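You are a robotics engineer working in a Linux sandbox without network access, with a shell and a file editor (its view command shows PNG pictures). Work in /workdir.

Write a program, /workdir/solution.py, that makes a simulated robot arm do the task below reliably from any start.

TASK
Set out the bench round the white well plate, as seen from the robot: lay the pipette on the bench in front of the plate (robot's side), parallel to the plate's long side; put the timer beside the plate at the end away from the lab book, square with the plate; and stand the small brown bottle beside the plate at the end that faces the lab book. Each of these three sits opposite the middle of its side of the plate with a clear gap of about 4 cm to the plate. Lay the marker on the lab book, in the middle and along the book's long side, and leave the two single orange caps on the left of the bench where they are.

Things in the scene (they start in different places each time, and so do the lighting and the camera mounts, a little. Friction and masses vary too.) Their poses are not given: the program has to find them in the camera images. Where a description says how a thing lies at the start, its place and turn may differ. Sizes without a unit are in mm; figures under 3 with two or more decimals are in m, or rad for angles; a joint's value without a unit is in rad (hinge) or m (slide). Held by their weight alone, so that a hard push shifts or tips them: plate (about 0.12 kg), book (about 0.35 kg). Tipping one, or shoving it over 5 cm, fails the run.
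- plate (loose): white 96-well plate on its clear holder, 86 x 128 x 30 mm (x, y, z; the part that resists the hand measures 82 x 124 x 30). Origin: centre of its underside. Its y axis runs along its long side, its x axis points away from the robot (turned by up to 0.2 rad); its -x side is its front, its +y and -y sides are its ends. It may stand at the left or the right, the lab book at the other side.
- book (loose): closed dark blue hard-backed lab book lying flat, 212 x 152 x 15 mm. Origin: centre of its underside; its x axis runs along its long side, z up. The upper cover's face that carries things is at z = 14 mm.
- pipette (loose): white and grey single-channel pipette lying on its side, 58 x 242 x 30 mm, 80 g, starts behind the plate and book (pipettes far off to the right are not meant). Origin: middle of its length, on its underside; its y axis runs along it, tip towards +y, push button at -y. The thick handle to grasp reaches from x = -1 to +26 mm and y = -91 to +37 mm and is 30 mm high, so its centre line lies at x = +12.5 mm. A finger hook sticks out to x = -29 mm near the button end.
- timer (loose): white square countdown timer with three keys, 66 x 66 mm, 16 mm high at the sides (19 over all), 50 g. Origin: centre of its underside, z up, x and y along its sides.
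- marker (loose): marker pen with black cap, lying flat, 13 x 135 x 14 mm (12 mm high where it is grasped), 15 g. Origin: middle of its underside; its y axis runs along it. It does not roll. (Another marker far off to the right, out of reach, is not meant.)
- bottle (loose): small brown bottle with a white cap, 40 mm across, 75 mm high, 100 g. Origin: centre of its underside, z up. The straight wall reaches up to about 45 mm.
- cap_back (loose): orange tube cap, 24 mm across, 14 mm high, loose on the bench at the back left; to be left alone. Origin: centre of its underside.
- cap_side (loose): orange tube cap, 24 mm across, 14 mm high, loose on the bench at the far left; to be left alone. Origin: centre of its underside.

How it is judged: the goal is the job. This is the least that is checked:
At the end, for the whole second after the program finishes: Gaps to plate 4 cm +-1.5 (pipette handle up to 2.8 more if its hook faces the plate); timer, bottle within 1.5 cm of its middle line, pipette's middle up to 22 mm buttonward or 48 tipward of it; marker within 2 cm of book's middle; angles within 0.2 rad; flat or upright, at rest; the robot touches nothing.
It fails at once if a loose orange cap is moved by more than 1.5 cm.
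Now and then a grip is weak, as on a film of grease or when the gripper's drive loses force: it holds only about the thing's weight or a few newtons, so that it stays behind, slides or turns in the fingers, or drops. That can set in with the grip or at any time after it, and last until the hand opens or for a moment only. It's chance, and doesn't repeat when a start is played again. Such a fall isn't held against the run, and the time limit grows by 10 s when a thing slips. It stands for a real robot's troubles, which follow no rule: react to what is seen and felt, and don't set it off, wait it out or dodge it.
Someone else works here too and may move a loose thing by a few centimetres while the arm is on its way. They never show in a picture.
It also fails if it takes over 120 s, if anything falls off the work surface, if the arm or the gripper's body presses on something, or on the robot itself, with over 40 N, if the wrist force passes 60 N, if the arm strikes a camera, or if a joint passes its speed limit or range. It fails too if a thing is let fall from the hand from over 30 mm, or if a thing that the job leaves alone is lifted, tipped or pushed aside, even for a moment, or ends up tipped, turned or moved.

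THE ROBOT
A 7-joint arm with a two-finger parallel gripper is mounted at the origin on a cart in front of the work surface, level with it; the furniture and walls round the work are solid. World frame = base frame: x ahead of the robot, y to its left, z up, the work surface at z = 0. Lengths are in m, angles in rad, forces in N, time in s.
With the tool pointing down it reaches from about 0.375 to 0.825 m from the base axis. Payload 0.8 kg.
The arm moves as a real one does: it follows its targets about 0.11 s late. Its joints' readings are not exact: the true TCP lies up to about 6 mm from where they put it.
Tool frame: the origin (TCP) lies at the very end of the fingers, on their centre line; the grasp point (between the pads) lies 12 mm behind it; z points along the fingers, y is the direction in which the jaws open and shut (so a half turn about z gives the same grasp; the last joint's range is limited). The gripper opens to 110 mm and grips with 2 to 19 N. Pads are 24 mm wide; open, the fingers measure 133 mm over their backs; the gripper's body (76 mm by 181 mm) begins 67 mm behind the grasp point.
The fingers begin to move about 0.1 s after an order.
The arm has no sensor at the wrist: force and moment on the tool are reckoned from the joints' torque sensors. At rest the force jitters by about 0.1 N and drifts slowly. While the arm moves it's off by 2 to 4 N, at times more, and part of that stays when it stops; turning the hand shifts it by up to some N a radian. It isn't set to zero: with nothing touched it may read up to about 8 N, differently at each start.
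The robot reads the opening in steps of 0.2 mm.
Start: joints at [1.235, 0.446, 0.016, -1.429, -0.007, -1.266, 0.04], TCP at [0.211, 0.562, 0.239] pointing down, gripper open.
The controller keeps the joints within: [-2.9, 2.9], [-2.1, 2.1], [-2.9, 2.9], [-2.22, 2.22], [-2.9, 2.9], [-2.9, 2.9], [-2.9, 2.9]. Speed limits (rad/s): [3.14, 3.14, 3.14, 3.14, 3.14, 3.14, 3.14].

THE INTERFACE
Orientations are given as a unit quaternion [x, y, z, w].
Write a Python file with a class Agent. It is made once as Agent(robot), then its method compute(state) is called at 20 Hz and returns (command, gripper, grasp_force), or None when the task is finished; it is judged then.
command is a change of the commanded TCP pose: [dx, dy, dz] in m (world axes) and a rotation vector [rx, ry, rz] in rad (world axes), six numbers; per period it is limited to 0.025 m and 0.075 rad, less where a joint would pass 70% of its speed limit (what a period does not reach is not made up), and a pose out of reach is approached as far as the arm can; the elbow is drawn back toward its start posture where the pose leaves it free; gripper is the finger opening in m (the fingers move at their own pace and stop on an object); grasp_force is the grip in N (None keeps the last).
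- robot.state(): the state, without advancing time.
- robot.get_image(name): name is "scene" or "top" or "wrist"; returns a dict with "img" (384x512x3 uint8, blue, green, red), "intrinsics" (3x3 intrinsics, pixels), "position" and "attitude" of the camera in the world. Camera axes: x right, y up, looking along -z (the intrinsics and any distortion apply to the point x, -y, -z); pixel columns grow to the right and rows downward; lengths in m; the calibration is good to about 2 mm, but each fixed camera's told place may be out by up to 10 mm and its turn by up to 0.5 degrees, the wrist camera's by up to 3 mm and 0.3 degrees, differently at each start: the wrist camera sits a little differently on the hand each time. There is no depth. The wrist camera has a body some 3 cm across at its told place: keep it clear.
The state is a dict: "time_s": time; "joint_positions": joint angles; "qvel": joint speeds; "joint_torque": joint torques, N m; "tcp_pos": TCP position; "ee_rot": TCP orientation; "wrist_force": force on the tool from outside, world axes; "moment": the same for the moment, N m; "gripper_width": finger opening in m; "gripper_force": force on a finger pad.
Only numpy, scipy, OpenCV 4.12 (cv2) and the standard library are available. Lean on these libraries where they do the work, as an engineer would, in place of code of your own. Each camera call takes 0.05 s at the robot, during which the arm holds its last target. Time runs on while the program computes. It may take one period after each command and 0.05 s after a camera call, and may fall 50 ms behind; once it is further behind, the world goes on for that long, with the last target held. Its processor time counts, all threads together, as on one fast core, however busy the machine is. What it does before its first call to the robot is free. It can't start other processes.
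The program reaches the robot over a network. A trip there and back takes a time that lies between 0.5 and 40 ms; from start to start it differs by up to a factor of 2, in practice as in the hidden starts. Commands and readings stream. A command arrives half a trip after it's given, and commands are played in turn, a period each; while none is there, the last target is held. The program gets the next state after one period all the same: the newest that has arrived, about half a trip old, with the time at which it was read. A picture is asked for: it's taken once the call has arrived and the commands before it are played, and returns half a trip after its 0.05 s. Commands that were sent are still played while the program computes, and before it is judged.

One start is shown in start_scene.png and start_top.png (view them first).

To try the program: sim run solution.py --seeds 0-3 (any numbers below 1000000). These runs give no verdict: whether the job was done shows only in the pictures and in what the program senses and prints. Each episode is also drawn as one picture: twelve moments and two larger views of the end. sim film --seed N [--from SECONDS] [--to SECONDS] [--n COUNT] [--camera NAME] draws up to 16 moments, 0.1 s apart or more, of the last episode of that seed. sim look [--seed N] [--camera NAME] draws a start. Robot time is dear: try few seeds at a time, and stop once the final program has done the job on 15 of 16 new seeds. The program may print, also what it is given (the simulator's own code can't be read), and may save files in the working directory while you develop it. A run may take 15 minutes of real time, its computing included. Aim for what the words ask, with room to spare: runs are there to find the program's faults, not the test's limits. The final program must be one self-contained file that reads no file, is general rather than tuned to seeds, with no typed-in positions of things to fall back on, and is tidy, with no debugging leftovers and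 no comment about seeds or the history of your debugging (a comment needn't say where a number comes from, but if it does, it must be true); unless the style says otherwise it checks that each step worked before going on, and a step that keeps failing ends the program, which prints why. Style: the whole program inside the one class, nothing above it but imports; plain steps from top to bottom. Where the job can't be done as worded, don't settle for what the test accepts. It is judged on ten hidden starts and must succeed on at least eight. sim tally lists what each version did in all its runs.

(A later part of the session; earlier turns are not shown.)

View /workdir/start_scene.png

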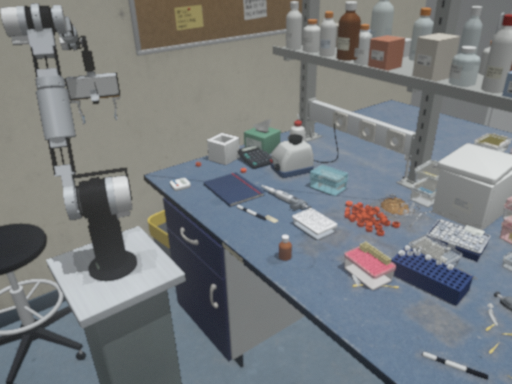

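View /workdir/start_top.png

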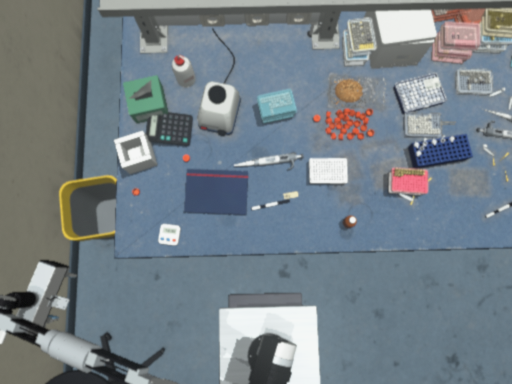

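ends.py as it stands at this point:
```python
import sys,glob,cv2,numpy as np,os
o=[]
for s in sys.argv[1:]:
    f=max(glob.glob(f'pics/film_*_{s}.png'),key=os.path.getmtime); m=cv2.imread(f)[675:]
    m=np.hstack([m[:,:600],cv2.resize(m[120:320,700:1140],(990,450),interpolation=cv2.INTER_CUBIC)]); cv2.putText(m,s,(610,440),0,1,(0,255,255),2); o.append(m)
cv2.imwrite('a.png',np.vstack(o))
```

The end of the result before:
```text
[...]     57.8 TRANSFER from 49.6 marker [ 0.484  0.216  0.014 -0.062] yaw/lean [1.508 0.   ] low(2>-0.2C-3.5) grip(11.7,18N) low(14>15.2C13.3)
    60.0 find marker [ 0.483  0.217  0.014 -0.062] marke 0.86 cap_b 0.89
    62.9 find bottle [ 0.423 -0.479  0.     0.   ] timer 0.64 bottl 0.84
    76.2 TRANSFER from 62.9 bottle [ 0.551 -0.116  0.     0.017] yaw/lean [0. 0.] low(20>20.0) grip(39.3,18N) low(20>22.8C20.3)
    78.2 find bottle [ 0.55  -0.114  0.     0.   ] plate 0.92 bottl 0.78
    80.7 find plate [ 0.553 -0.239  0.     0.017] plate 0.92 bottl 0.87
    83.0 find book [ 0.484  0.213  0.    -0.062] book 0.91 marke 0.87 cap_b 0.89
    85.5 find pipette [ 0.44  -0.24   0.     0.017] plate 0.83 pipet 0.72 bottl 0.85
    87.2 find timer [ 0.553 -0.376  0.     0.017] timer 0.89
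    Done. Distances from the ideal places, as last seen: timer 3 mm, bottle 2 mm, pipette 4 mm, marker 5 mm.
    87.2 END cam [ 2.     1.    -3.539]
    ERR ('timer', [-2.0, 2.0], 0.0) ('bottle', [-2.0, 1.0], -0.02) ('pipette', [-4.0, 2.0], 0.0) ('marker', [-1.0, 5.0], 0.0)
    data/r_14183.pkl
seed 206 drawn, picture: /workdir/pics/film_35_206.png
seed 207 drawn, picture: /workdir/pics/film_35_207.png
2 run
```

```bash
cd /workdir; awk 'length>120' solution.py; md5sum solution.py; sim run solution.py --seeds 300-303 | grep -v drawn; python3 ends.py 300 301 302 303
```

View /workdir/a.png

```text
290930f271473e4ef8e1f0c7426a6d5c  solution.py
seed 300: ran (80.37 s, 3.92 s of it while the program computed)
  peaks (forces smoothed over 0.04 s; joint_speed as a share of its limit): {'wrist_N': 18.72, 'joint_speed': 0.37}; upsets: ['pipette was moved 15 mm at 7.6 s']
  printed:
    There is no room beside the plate as it stands; sliding it a little.
    Done. Distances from the ideal places, as last seen: timer 0 mm, bottle 1 mm, pipette 1 mm, marker 4 mm.
seed 301: ran (68.37 s, 2.76 s of it while the program computed)
  peaks (forces smoothed over 0.04 s; joint_speed as a share of its limit): {'wrist_N': 22.55, 'joint_speed': 0.44}; upsets: ['pipette was moved 23 mm at 8.2 s']
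  printed:
    Done. Distances from the ideal places, as last seen: timer 1 mm, bottle 3 mm, pipette 2 mm, marker 2 mm.
seed 302: ran (79.93 s, 3.27 s of it while the program computed)
  peaks (forces smoothed over 0.04 s; joint_speed as a share of its limit): {'wrist_N': 16.74, 'joint_speed': 0.39}; upsets: ['pipette was moved 35 mm at 7.5 s']
  printed:
    There is no room beside the plate as it stands; sliding it a little.
    Done. Distances from the ideal places, as last seen: timer 2 mm, bottle 1 mm, pipette 3 mm, marker 1 mm.
seed 303: ran (74.68 s, 2.7 s of it while the program computed)
  peaks (forces smoothed over 0.04 s; joint_speed as a share of its limit): {'wrist_N': 19.64, 'joint_speed': 0.62}
  printed:
    Done. Distances from the ideal places, as last seen: timer 5 mm, bottle 4 mm, pipette 2 mm, marker 2 mm.
4 run
```

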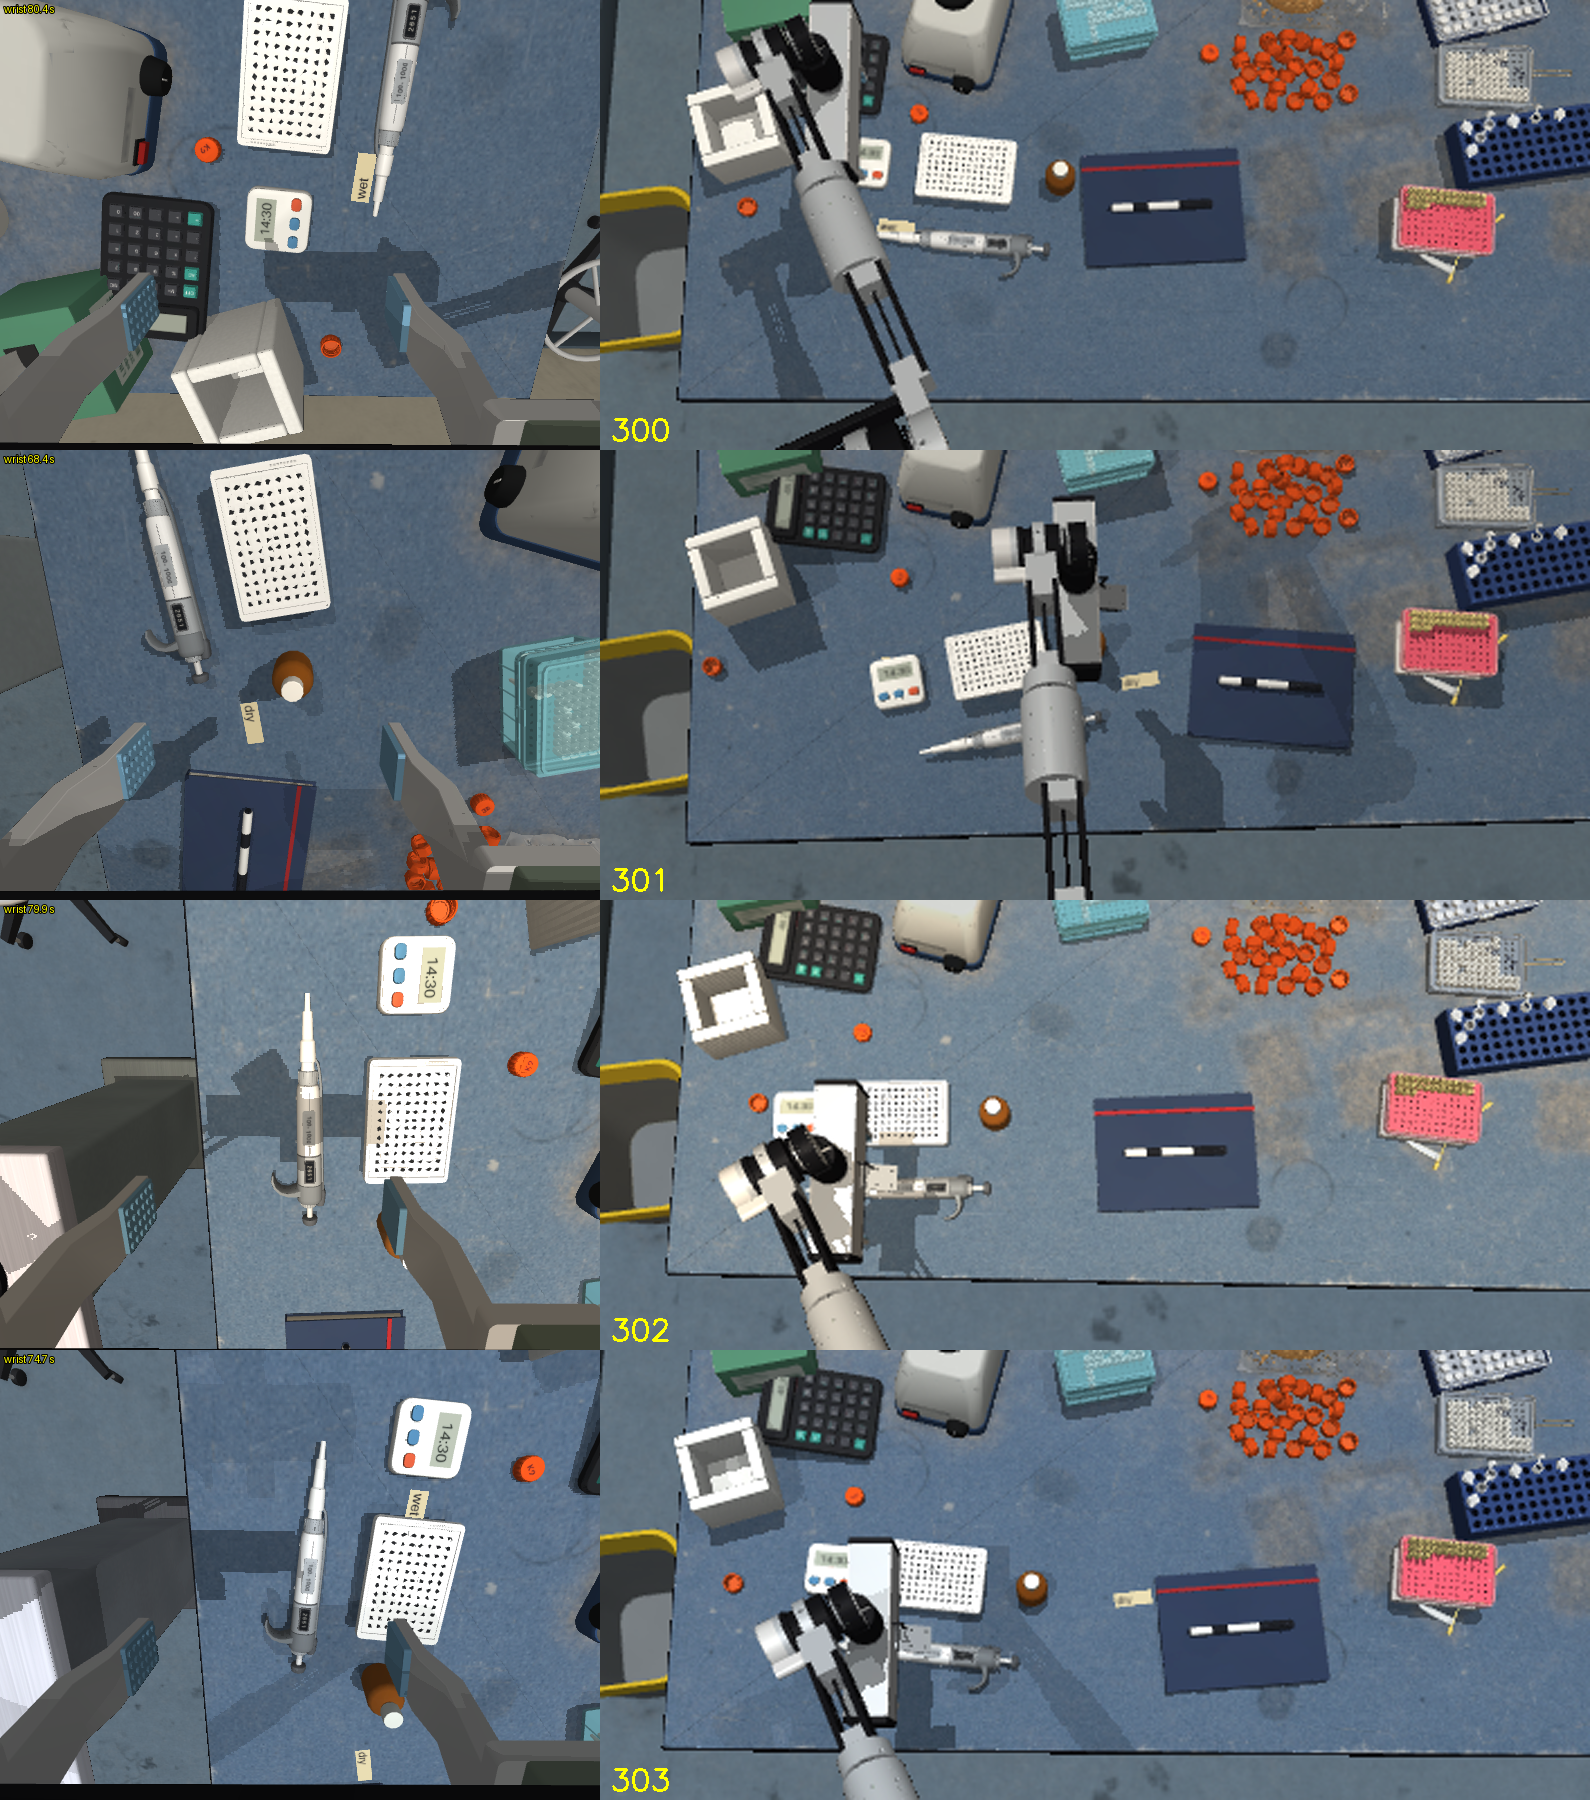

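```bash
cd /workdir; sim run solution.py --seeds 304-307 | grep -v drawn; python3 ends.py 304 305 306 307
```

View /workdir/a.png

```text
seed 304: ran (72.29 s, 2.88 s of it while the program computed)
  peaks (forces smoothed over 0.04 s; joint_speed as a share of its limit): {'wrist_N': 18.12, 'joint_speed': 0.44}
  printed:
    Done. Distances from the ideal places, as last seen: timer 0 mm, bottle 1 mm, pipette 4 mm, marker 3 mm.
seed 305: ran (70.58 s, 2.9 s of it while the program computed)
  peaks (forces smoothed over 0.04 s; joint_speed as a share of its limit): {'wrist_N': 17.38, 'joint_speed': 0.39}; upsets: ['pipette was moved 32 mm at 4.8 s']
  printed:
    Done. Distances from the ideal places, as last seen: timer 1 mm, bottle 3 mm, pipette 1 mm, marker 3 mm.
seed 306: ran (66.88 s, 3.05 s of it while the program computed)
  peaks (forces smoothed over 0.04 s; joint_speed as a share of its limit): {'wrist_N': 20.29, 'joint_speed': 0.39}; upsets: ['pipette was moved 31 mm at 6.3 s']
  printed:
    Done. Distances from the ideal places, as last seen: timer 1 mm, bottle 1 mm, pipette 5 mm, marker 3 mm.
seed 307: ran (78.47 s, 2.76 s of it while the program computed)
  peaks (forces smoothed over 0.04 s; joint_speed as a share of its limit): {'wrist_N': 19.59, 'joint_speed': 0.39}
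  printed:
    Done. Distances from the ideal places, as last seen: timer 2 mm, bottle 2 mm, pipette 0 mm, marker 4 mm.
4 run
```

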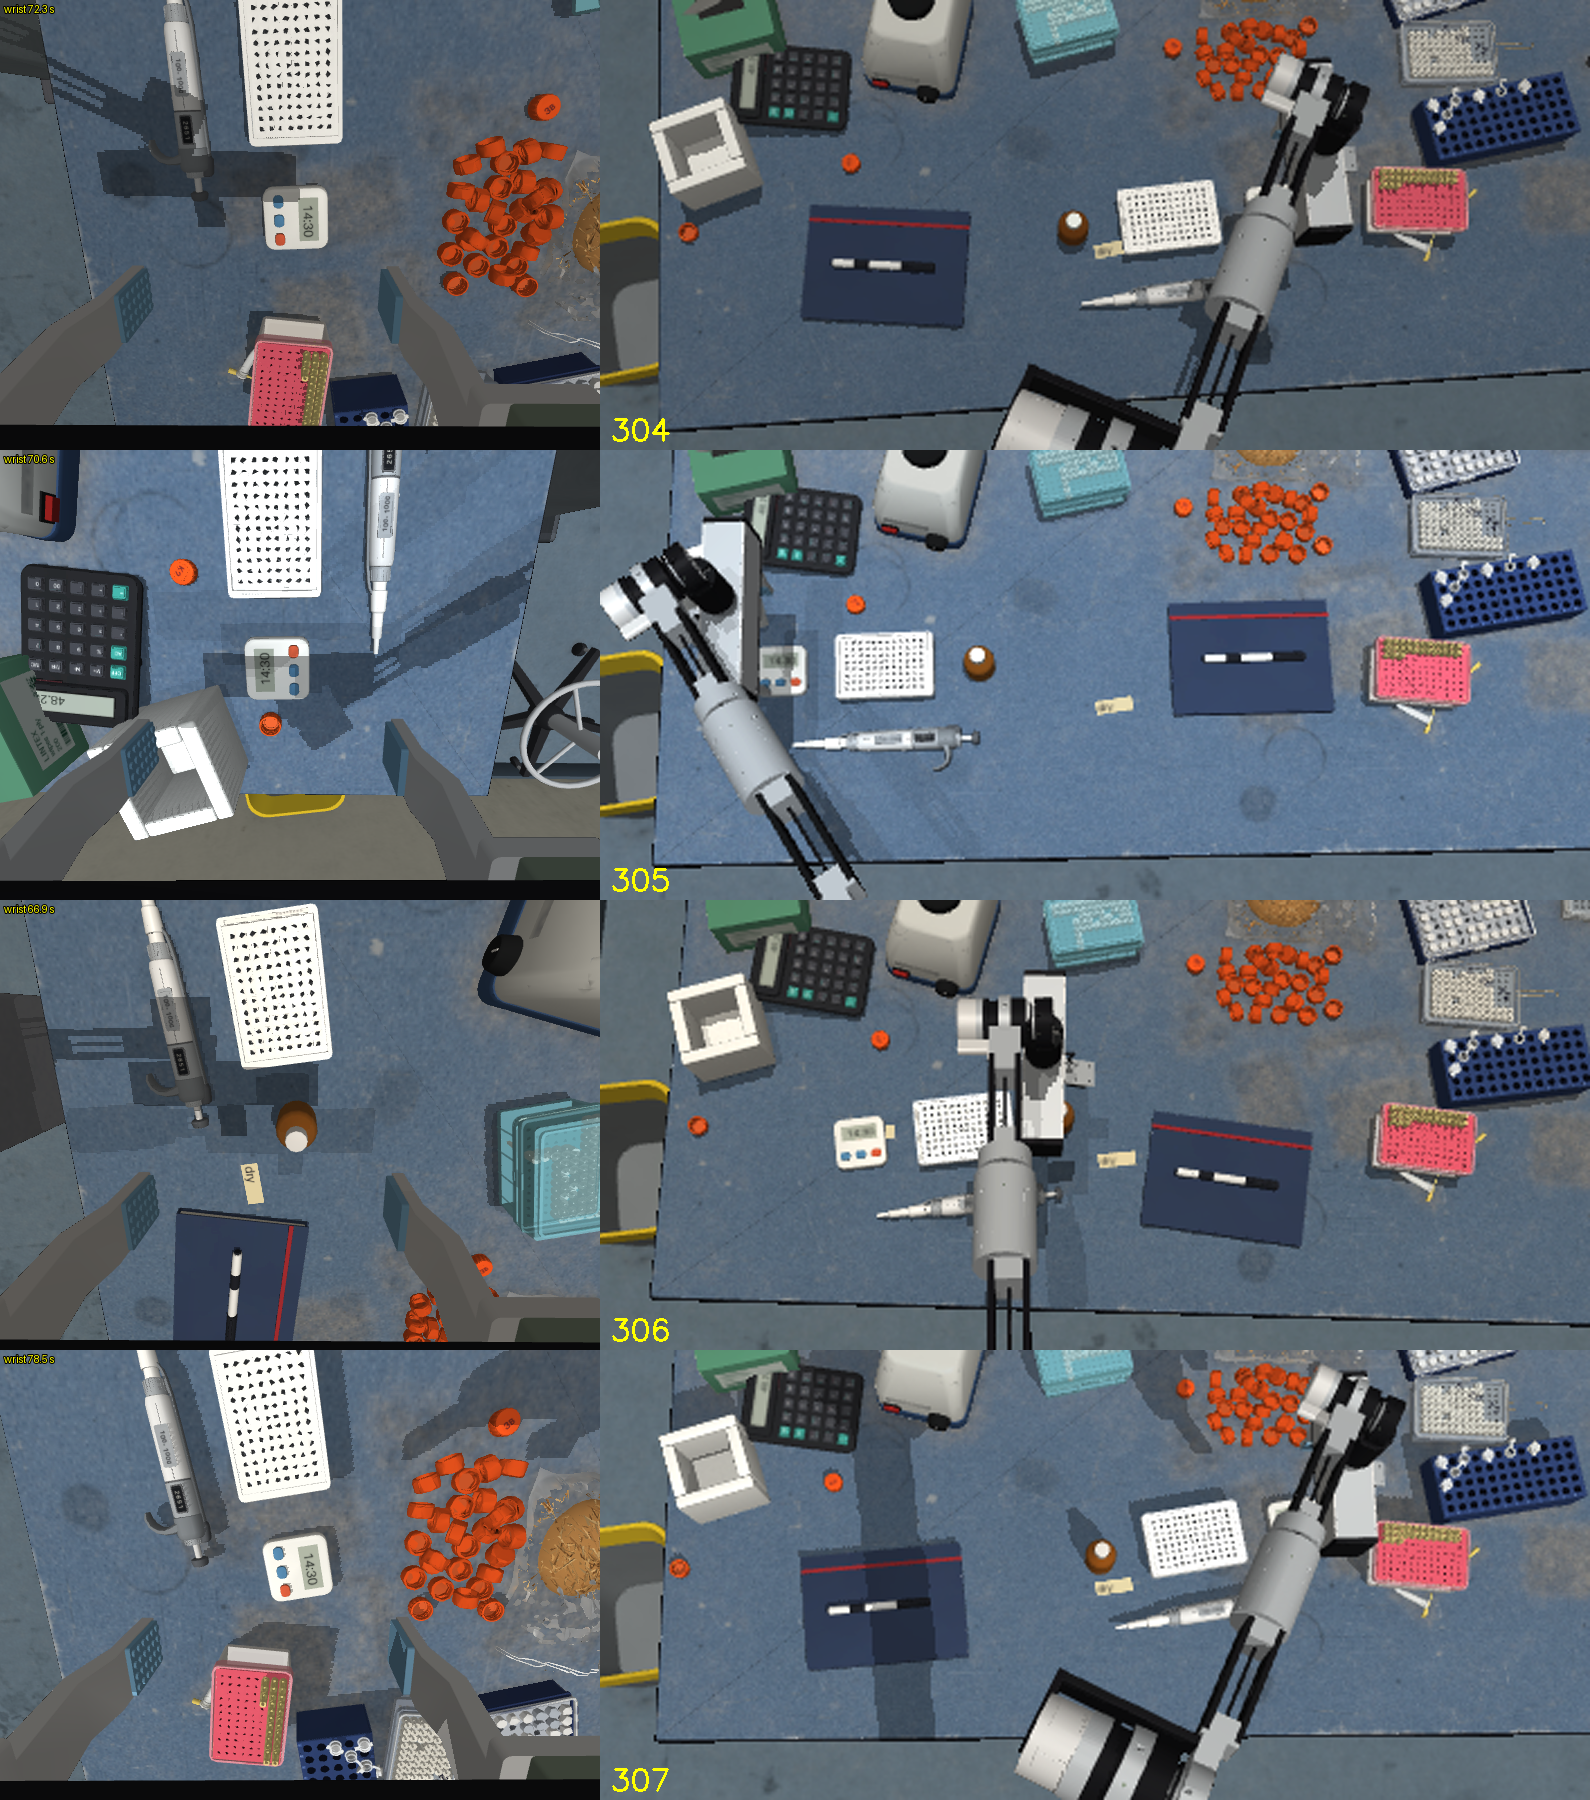

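```bash
cd /workdir; sim run solution.py --seeds 308-311 | grep -v drawn; python3 ends.py 308 309 310 311
```

View /workdir/a.png

```text
seed 308: ran (75.38 s, 3.01 s of it while the program computed)
  peaks (forces smoothed over 0.04 s; joint_speed as a share of its limit): {'wrist_N': 18.74, 'joint_speed': 0.39}; upsets: ['pipette was moved 21 mm at 6.1 s']
  printed:
    Done. Distances from the ideal places, as last seen: timer 1 mm, bottle 1 mm, pipette 2 mm, marker 1 mm.
seed 309: ran (69.32 s, 2.52 s of it while the program computed)
  peaks (forces smoothed over 0.04 s; joint_speed as a share of its limit): {'wrist_N': 21.79, 'joint_speed': 0.51}
  printed:
    Done. Distances from the ideal places, as last seen: timer 1 mm, bottle 1 mm, pipette 2 mm, marker 2 mm.
seed 310: ran (79.29 s, 3.08 s of it while the program computed)
  peaks (forces smoothed over 0.04 s; joint_speed as a share of its limit): {'wrist_N': 25.66, 'joint_speed': 0.6}
  printed:
    Done. Distances from the ideal places, as last seen: timer 4 mm, bottle 1 mm, pipette 2 mm, marker 4 mm.
seed 311: ran (74.32 s, 2.93 s of it while the program computed)
  peaks (forces smoothed over 0.04 s; joint_speed as a share of its limit): {'wrist_N': 18.82, 'joint_speed': 0.51}
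  printed:
    Done. Distances from the ideal places, as last seen: timer 2 mm, bottle 1 mm, pipette 1 mm, marker 1 mm.
4 run
```

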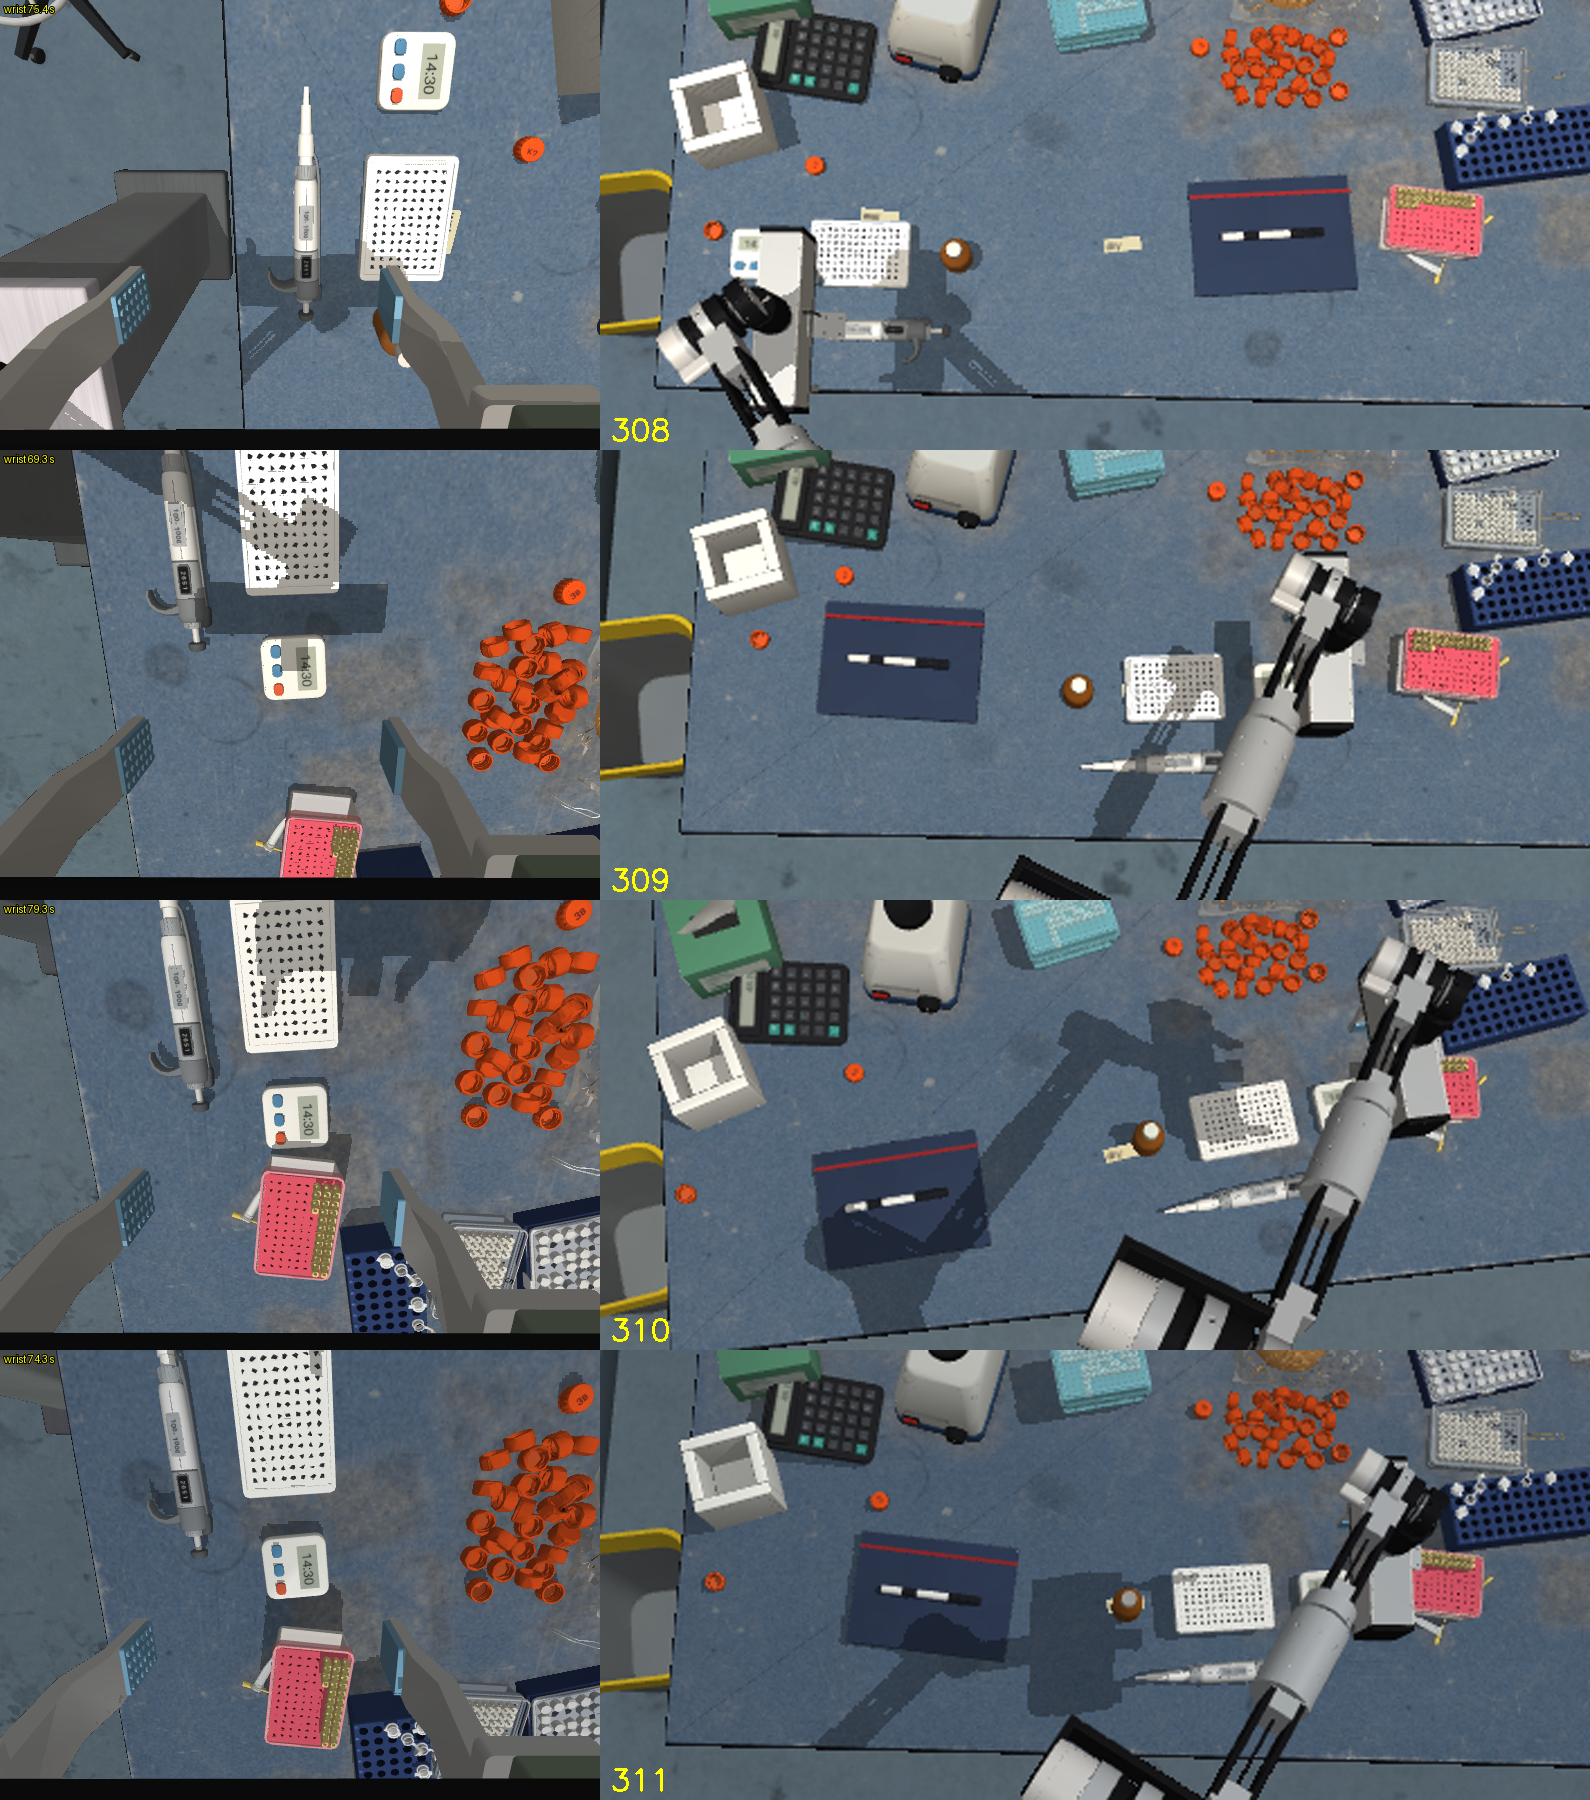

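```bash
cd /workdir; sim run solution.py --seeds 312-315 | grep -v drawn; python3 ends.py 312 313 314 315; md5sum solution.py; sim tally
```

View /workdir/a.png

```text
seed 312: ran (71.19 s, 2.57 s of it while the program computed)
  peaks (forces smoothed over 0.04 s; joint_speed as a share of its limit): {'wrist_N': 15.77, 'joint_speed': 0.39}; upsets: ['pipette was moved 31 mm at 12.3 s']
  printed:
    Done. Distances from the ideal places, as last seen: timer 3 mm, bottle 2 mm, pipette 2 mm, marker 2 mm.
seed 313: ran (86.5 s, 2.81 s of it while the program computed)
  peaks (forces smoothed over 0.04 s; joint_speed as a share of its limit): {'wrist_N': 19.95, 'joint_speed': 0.54}; upsets: ['pipette was moved 16 mm at 3.3 s']
  printed:
    There is no room beside the plate as it stands; sliding it a little.
    Done. Distances from the ideal places, as last seen: timer 7 mm, bottle 2 mm, pipette 1 mm, marker 2 mm.
seed 314: ran (77.29 s, 3.01 s of it while the program computed)
  peaks (forces smoothed over 0.04 s; joint_speed as a share of its limit): {'wrist_N': 16.6, 'joint_speed': 0.51}; upsets: ['pipette was moved 18 mm at 8.7 s']
  printed:
    Done. Distances from the ideal places, as last seen: timer 9 mm, bottle 3 mm, pipette 2 mm, marker 4 mm.
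seed 315: ran (80.28 s, 4.22 s of it while the program computed)
  peaks (forces smoothed over 0.04 s; joint_speed as a share of its limit): {'wrist_N': 17.65, 'joint_speed': 0.36}
  printed:
    The pipette is slipping; setting it down.
    Done. Distances from the ideal places, as last seen: timer 4 mm, bottle 1 mm, pipette 4 mm, marker 4 mm.
4 run
290930f271473e4ef8e1f0c7426a6d5c  solution.py
versions 1-3: 4 runs
version 4, probe3.py: 1 runs, on seeds 6; peak wrist force 24 N, highest fall 0 mm, largest shift of a thing to be left alone 0 mm
version 5, dbg.py: 2 runs, on seeds 0-1; peak wrist force 23 N, highest fall 0 mm, largest shift of a thing to be left alone 0 mm
version 6, dbg.py: 3 runs, on seeds 3,6,22; peak wrist force 28 N, highest fall 10 mm, largest shift of a thing to be left alone 0 mm
version 7, edge.py: 1 runs, on seeds 10; peak wrist force 19 N, highest fall 3 mm, largest shift of a thing to be left alone 0 mm
version 8, edge.py: 1 runs, on seeds 10; peak wrist force 22 N, highest fall 5 mm, largest shift of a thing to be left alone 0 mm
version 9, dbg.py: 3 runs, on seeds 18,24,52; peak wrist force 28 N, highest fall 0 mm, largest shift of a thing to be left alone 0 mm
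version 10, dbg.py: 4 runs, on seeds 100-103; peak wrist force 1 N, highest fall 0 mm, largest shift of a thing to be left alone 0 mm
version 11, dbg.py: 4 runs, on seeds 100-103; peak wrist force 26 N, highest fall 0 mm, largest shift of a thing to be left alone 0 mm
version 12, solution.py: 8 runs, on seeds 200-207; peak wrist force 25 N, highest fall 0 mm, largest shift of a thing to be left alone 0 mm
version 13, dbg.py: 2 runs, on seeds 206-207; peak wrist force 23 N, highest fall 0 mm, largest shift of a thing to be left alone 0 mm
version 14, dbg.py: 2 runs, on seeds 206-207; peak wrist force 22 N, highest fall 0 mm, largest shift of a thing to be left alone 0 mm
version 15, solution.py as it stands: 16 runs, on seeds 300-315; peak wrist force 26 N, highest fall 0 mm, largest shift of a thing to be left alone 0 mm
```

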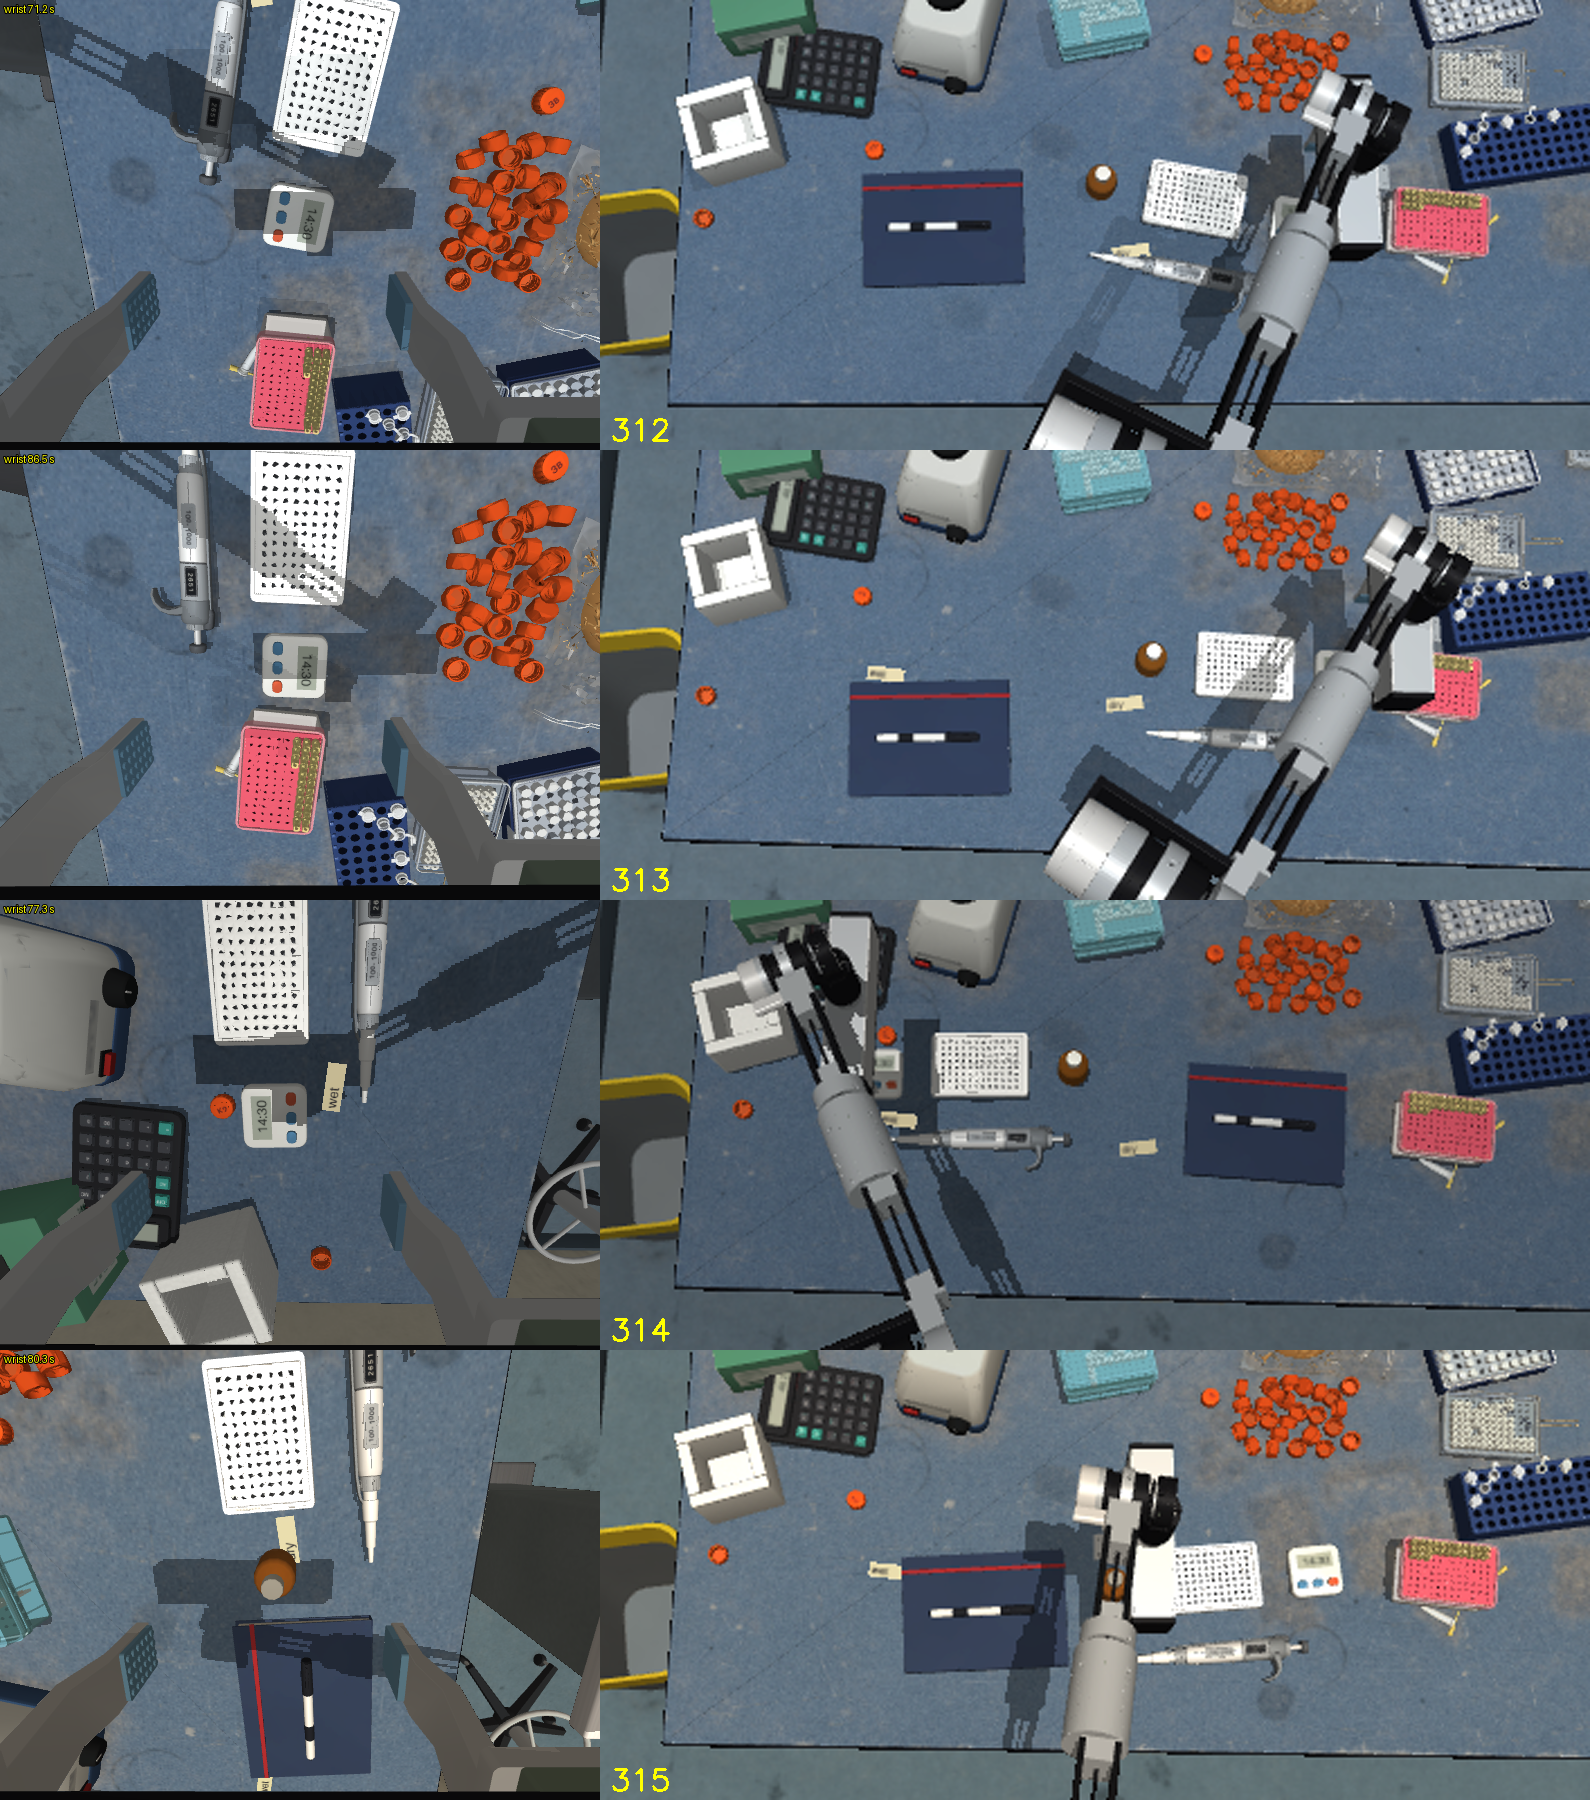

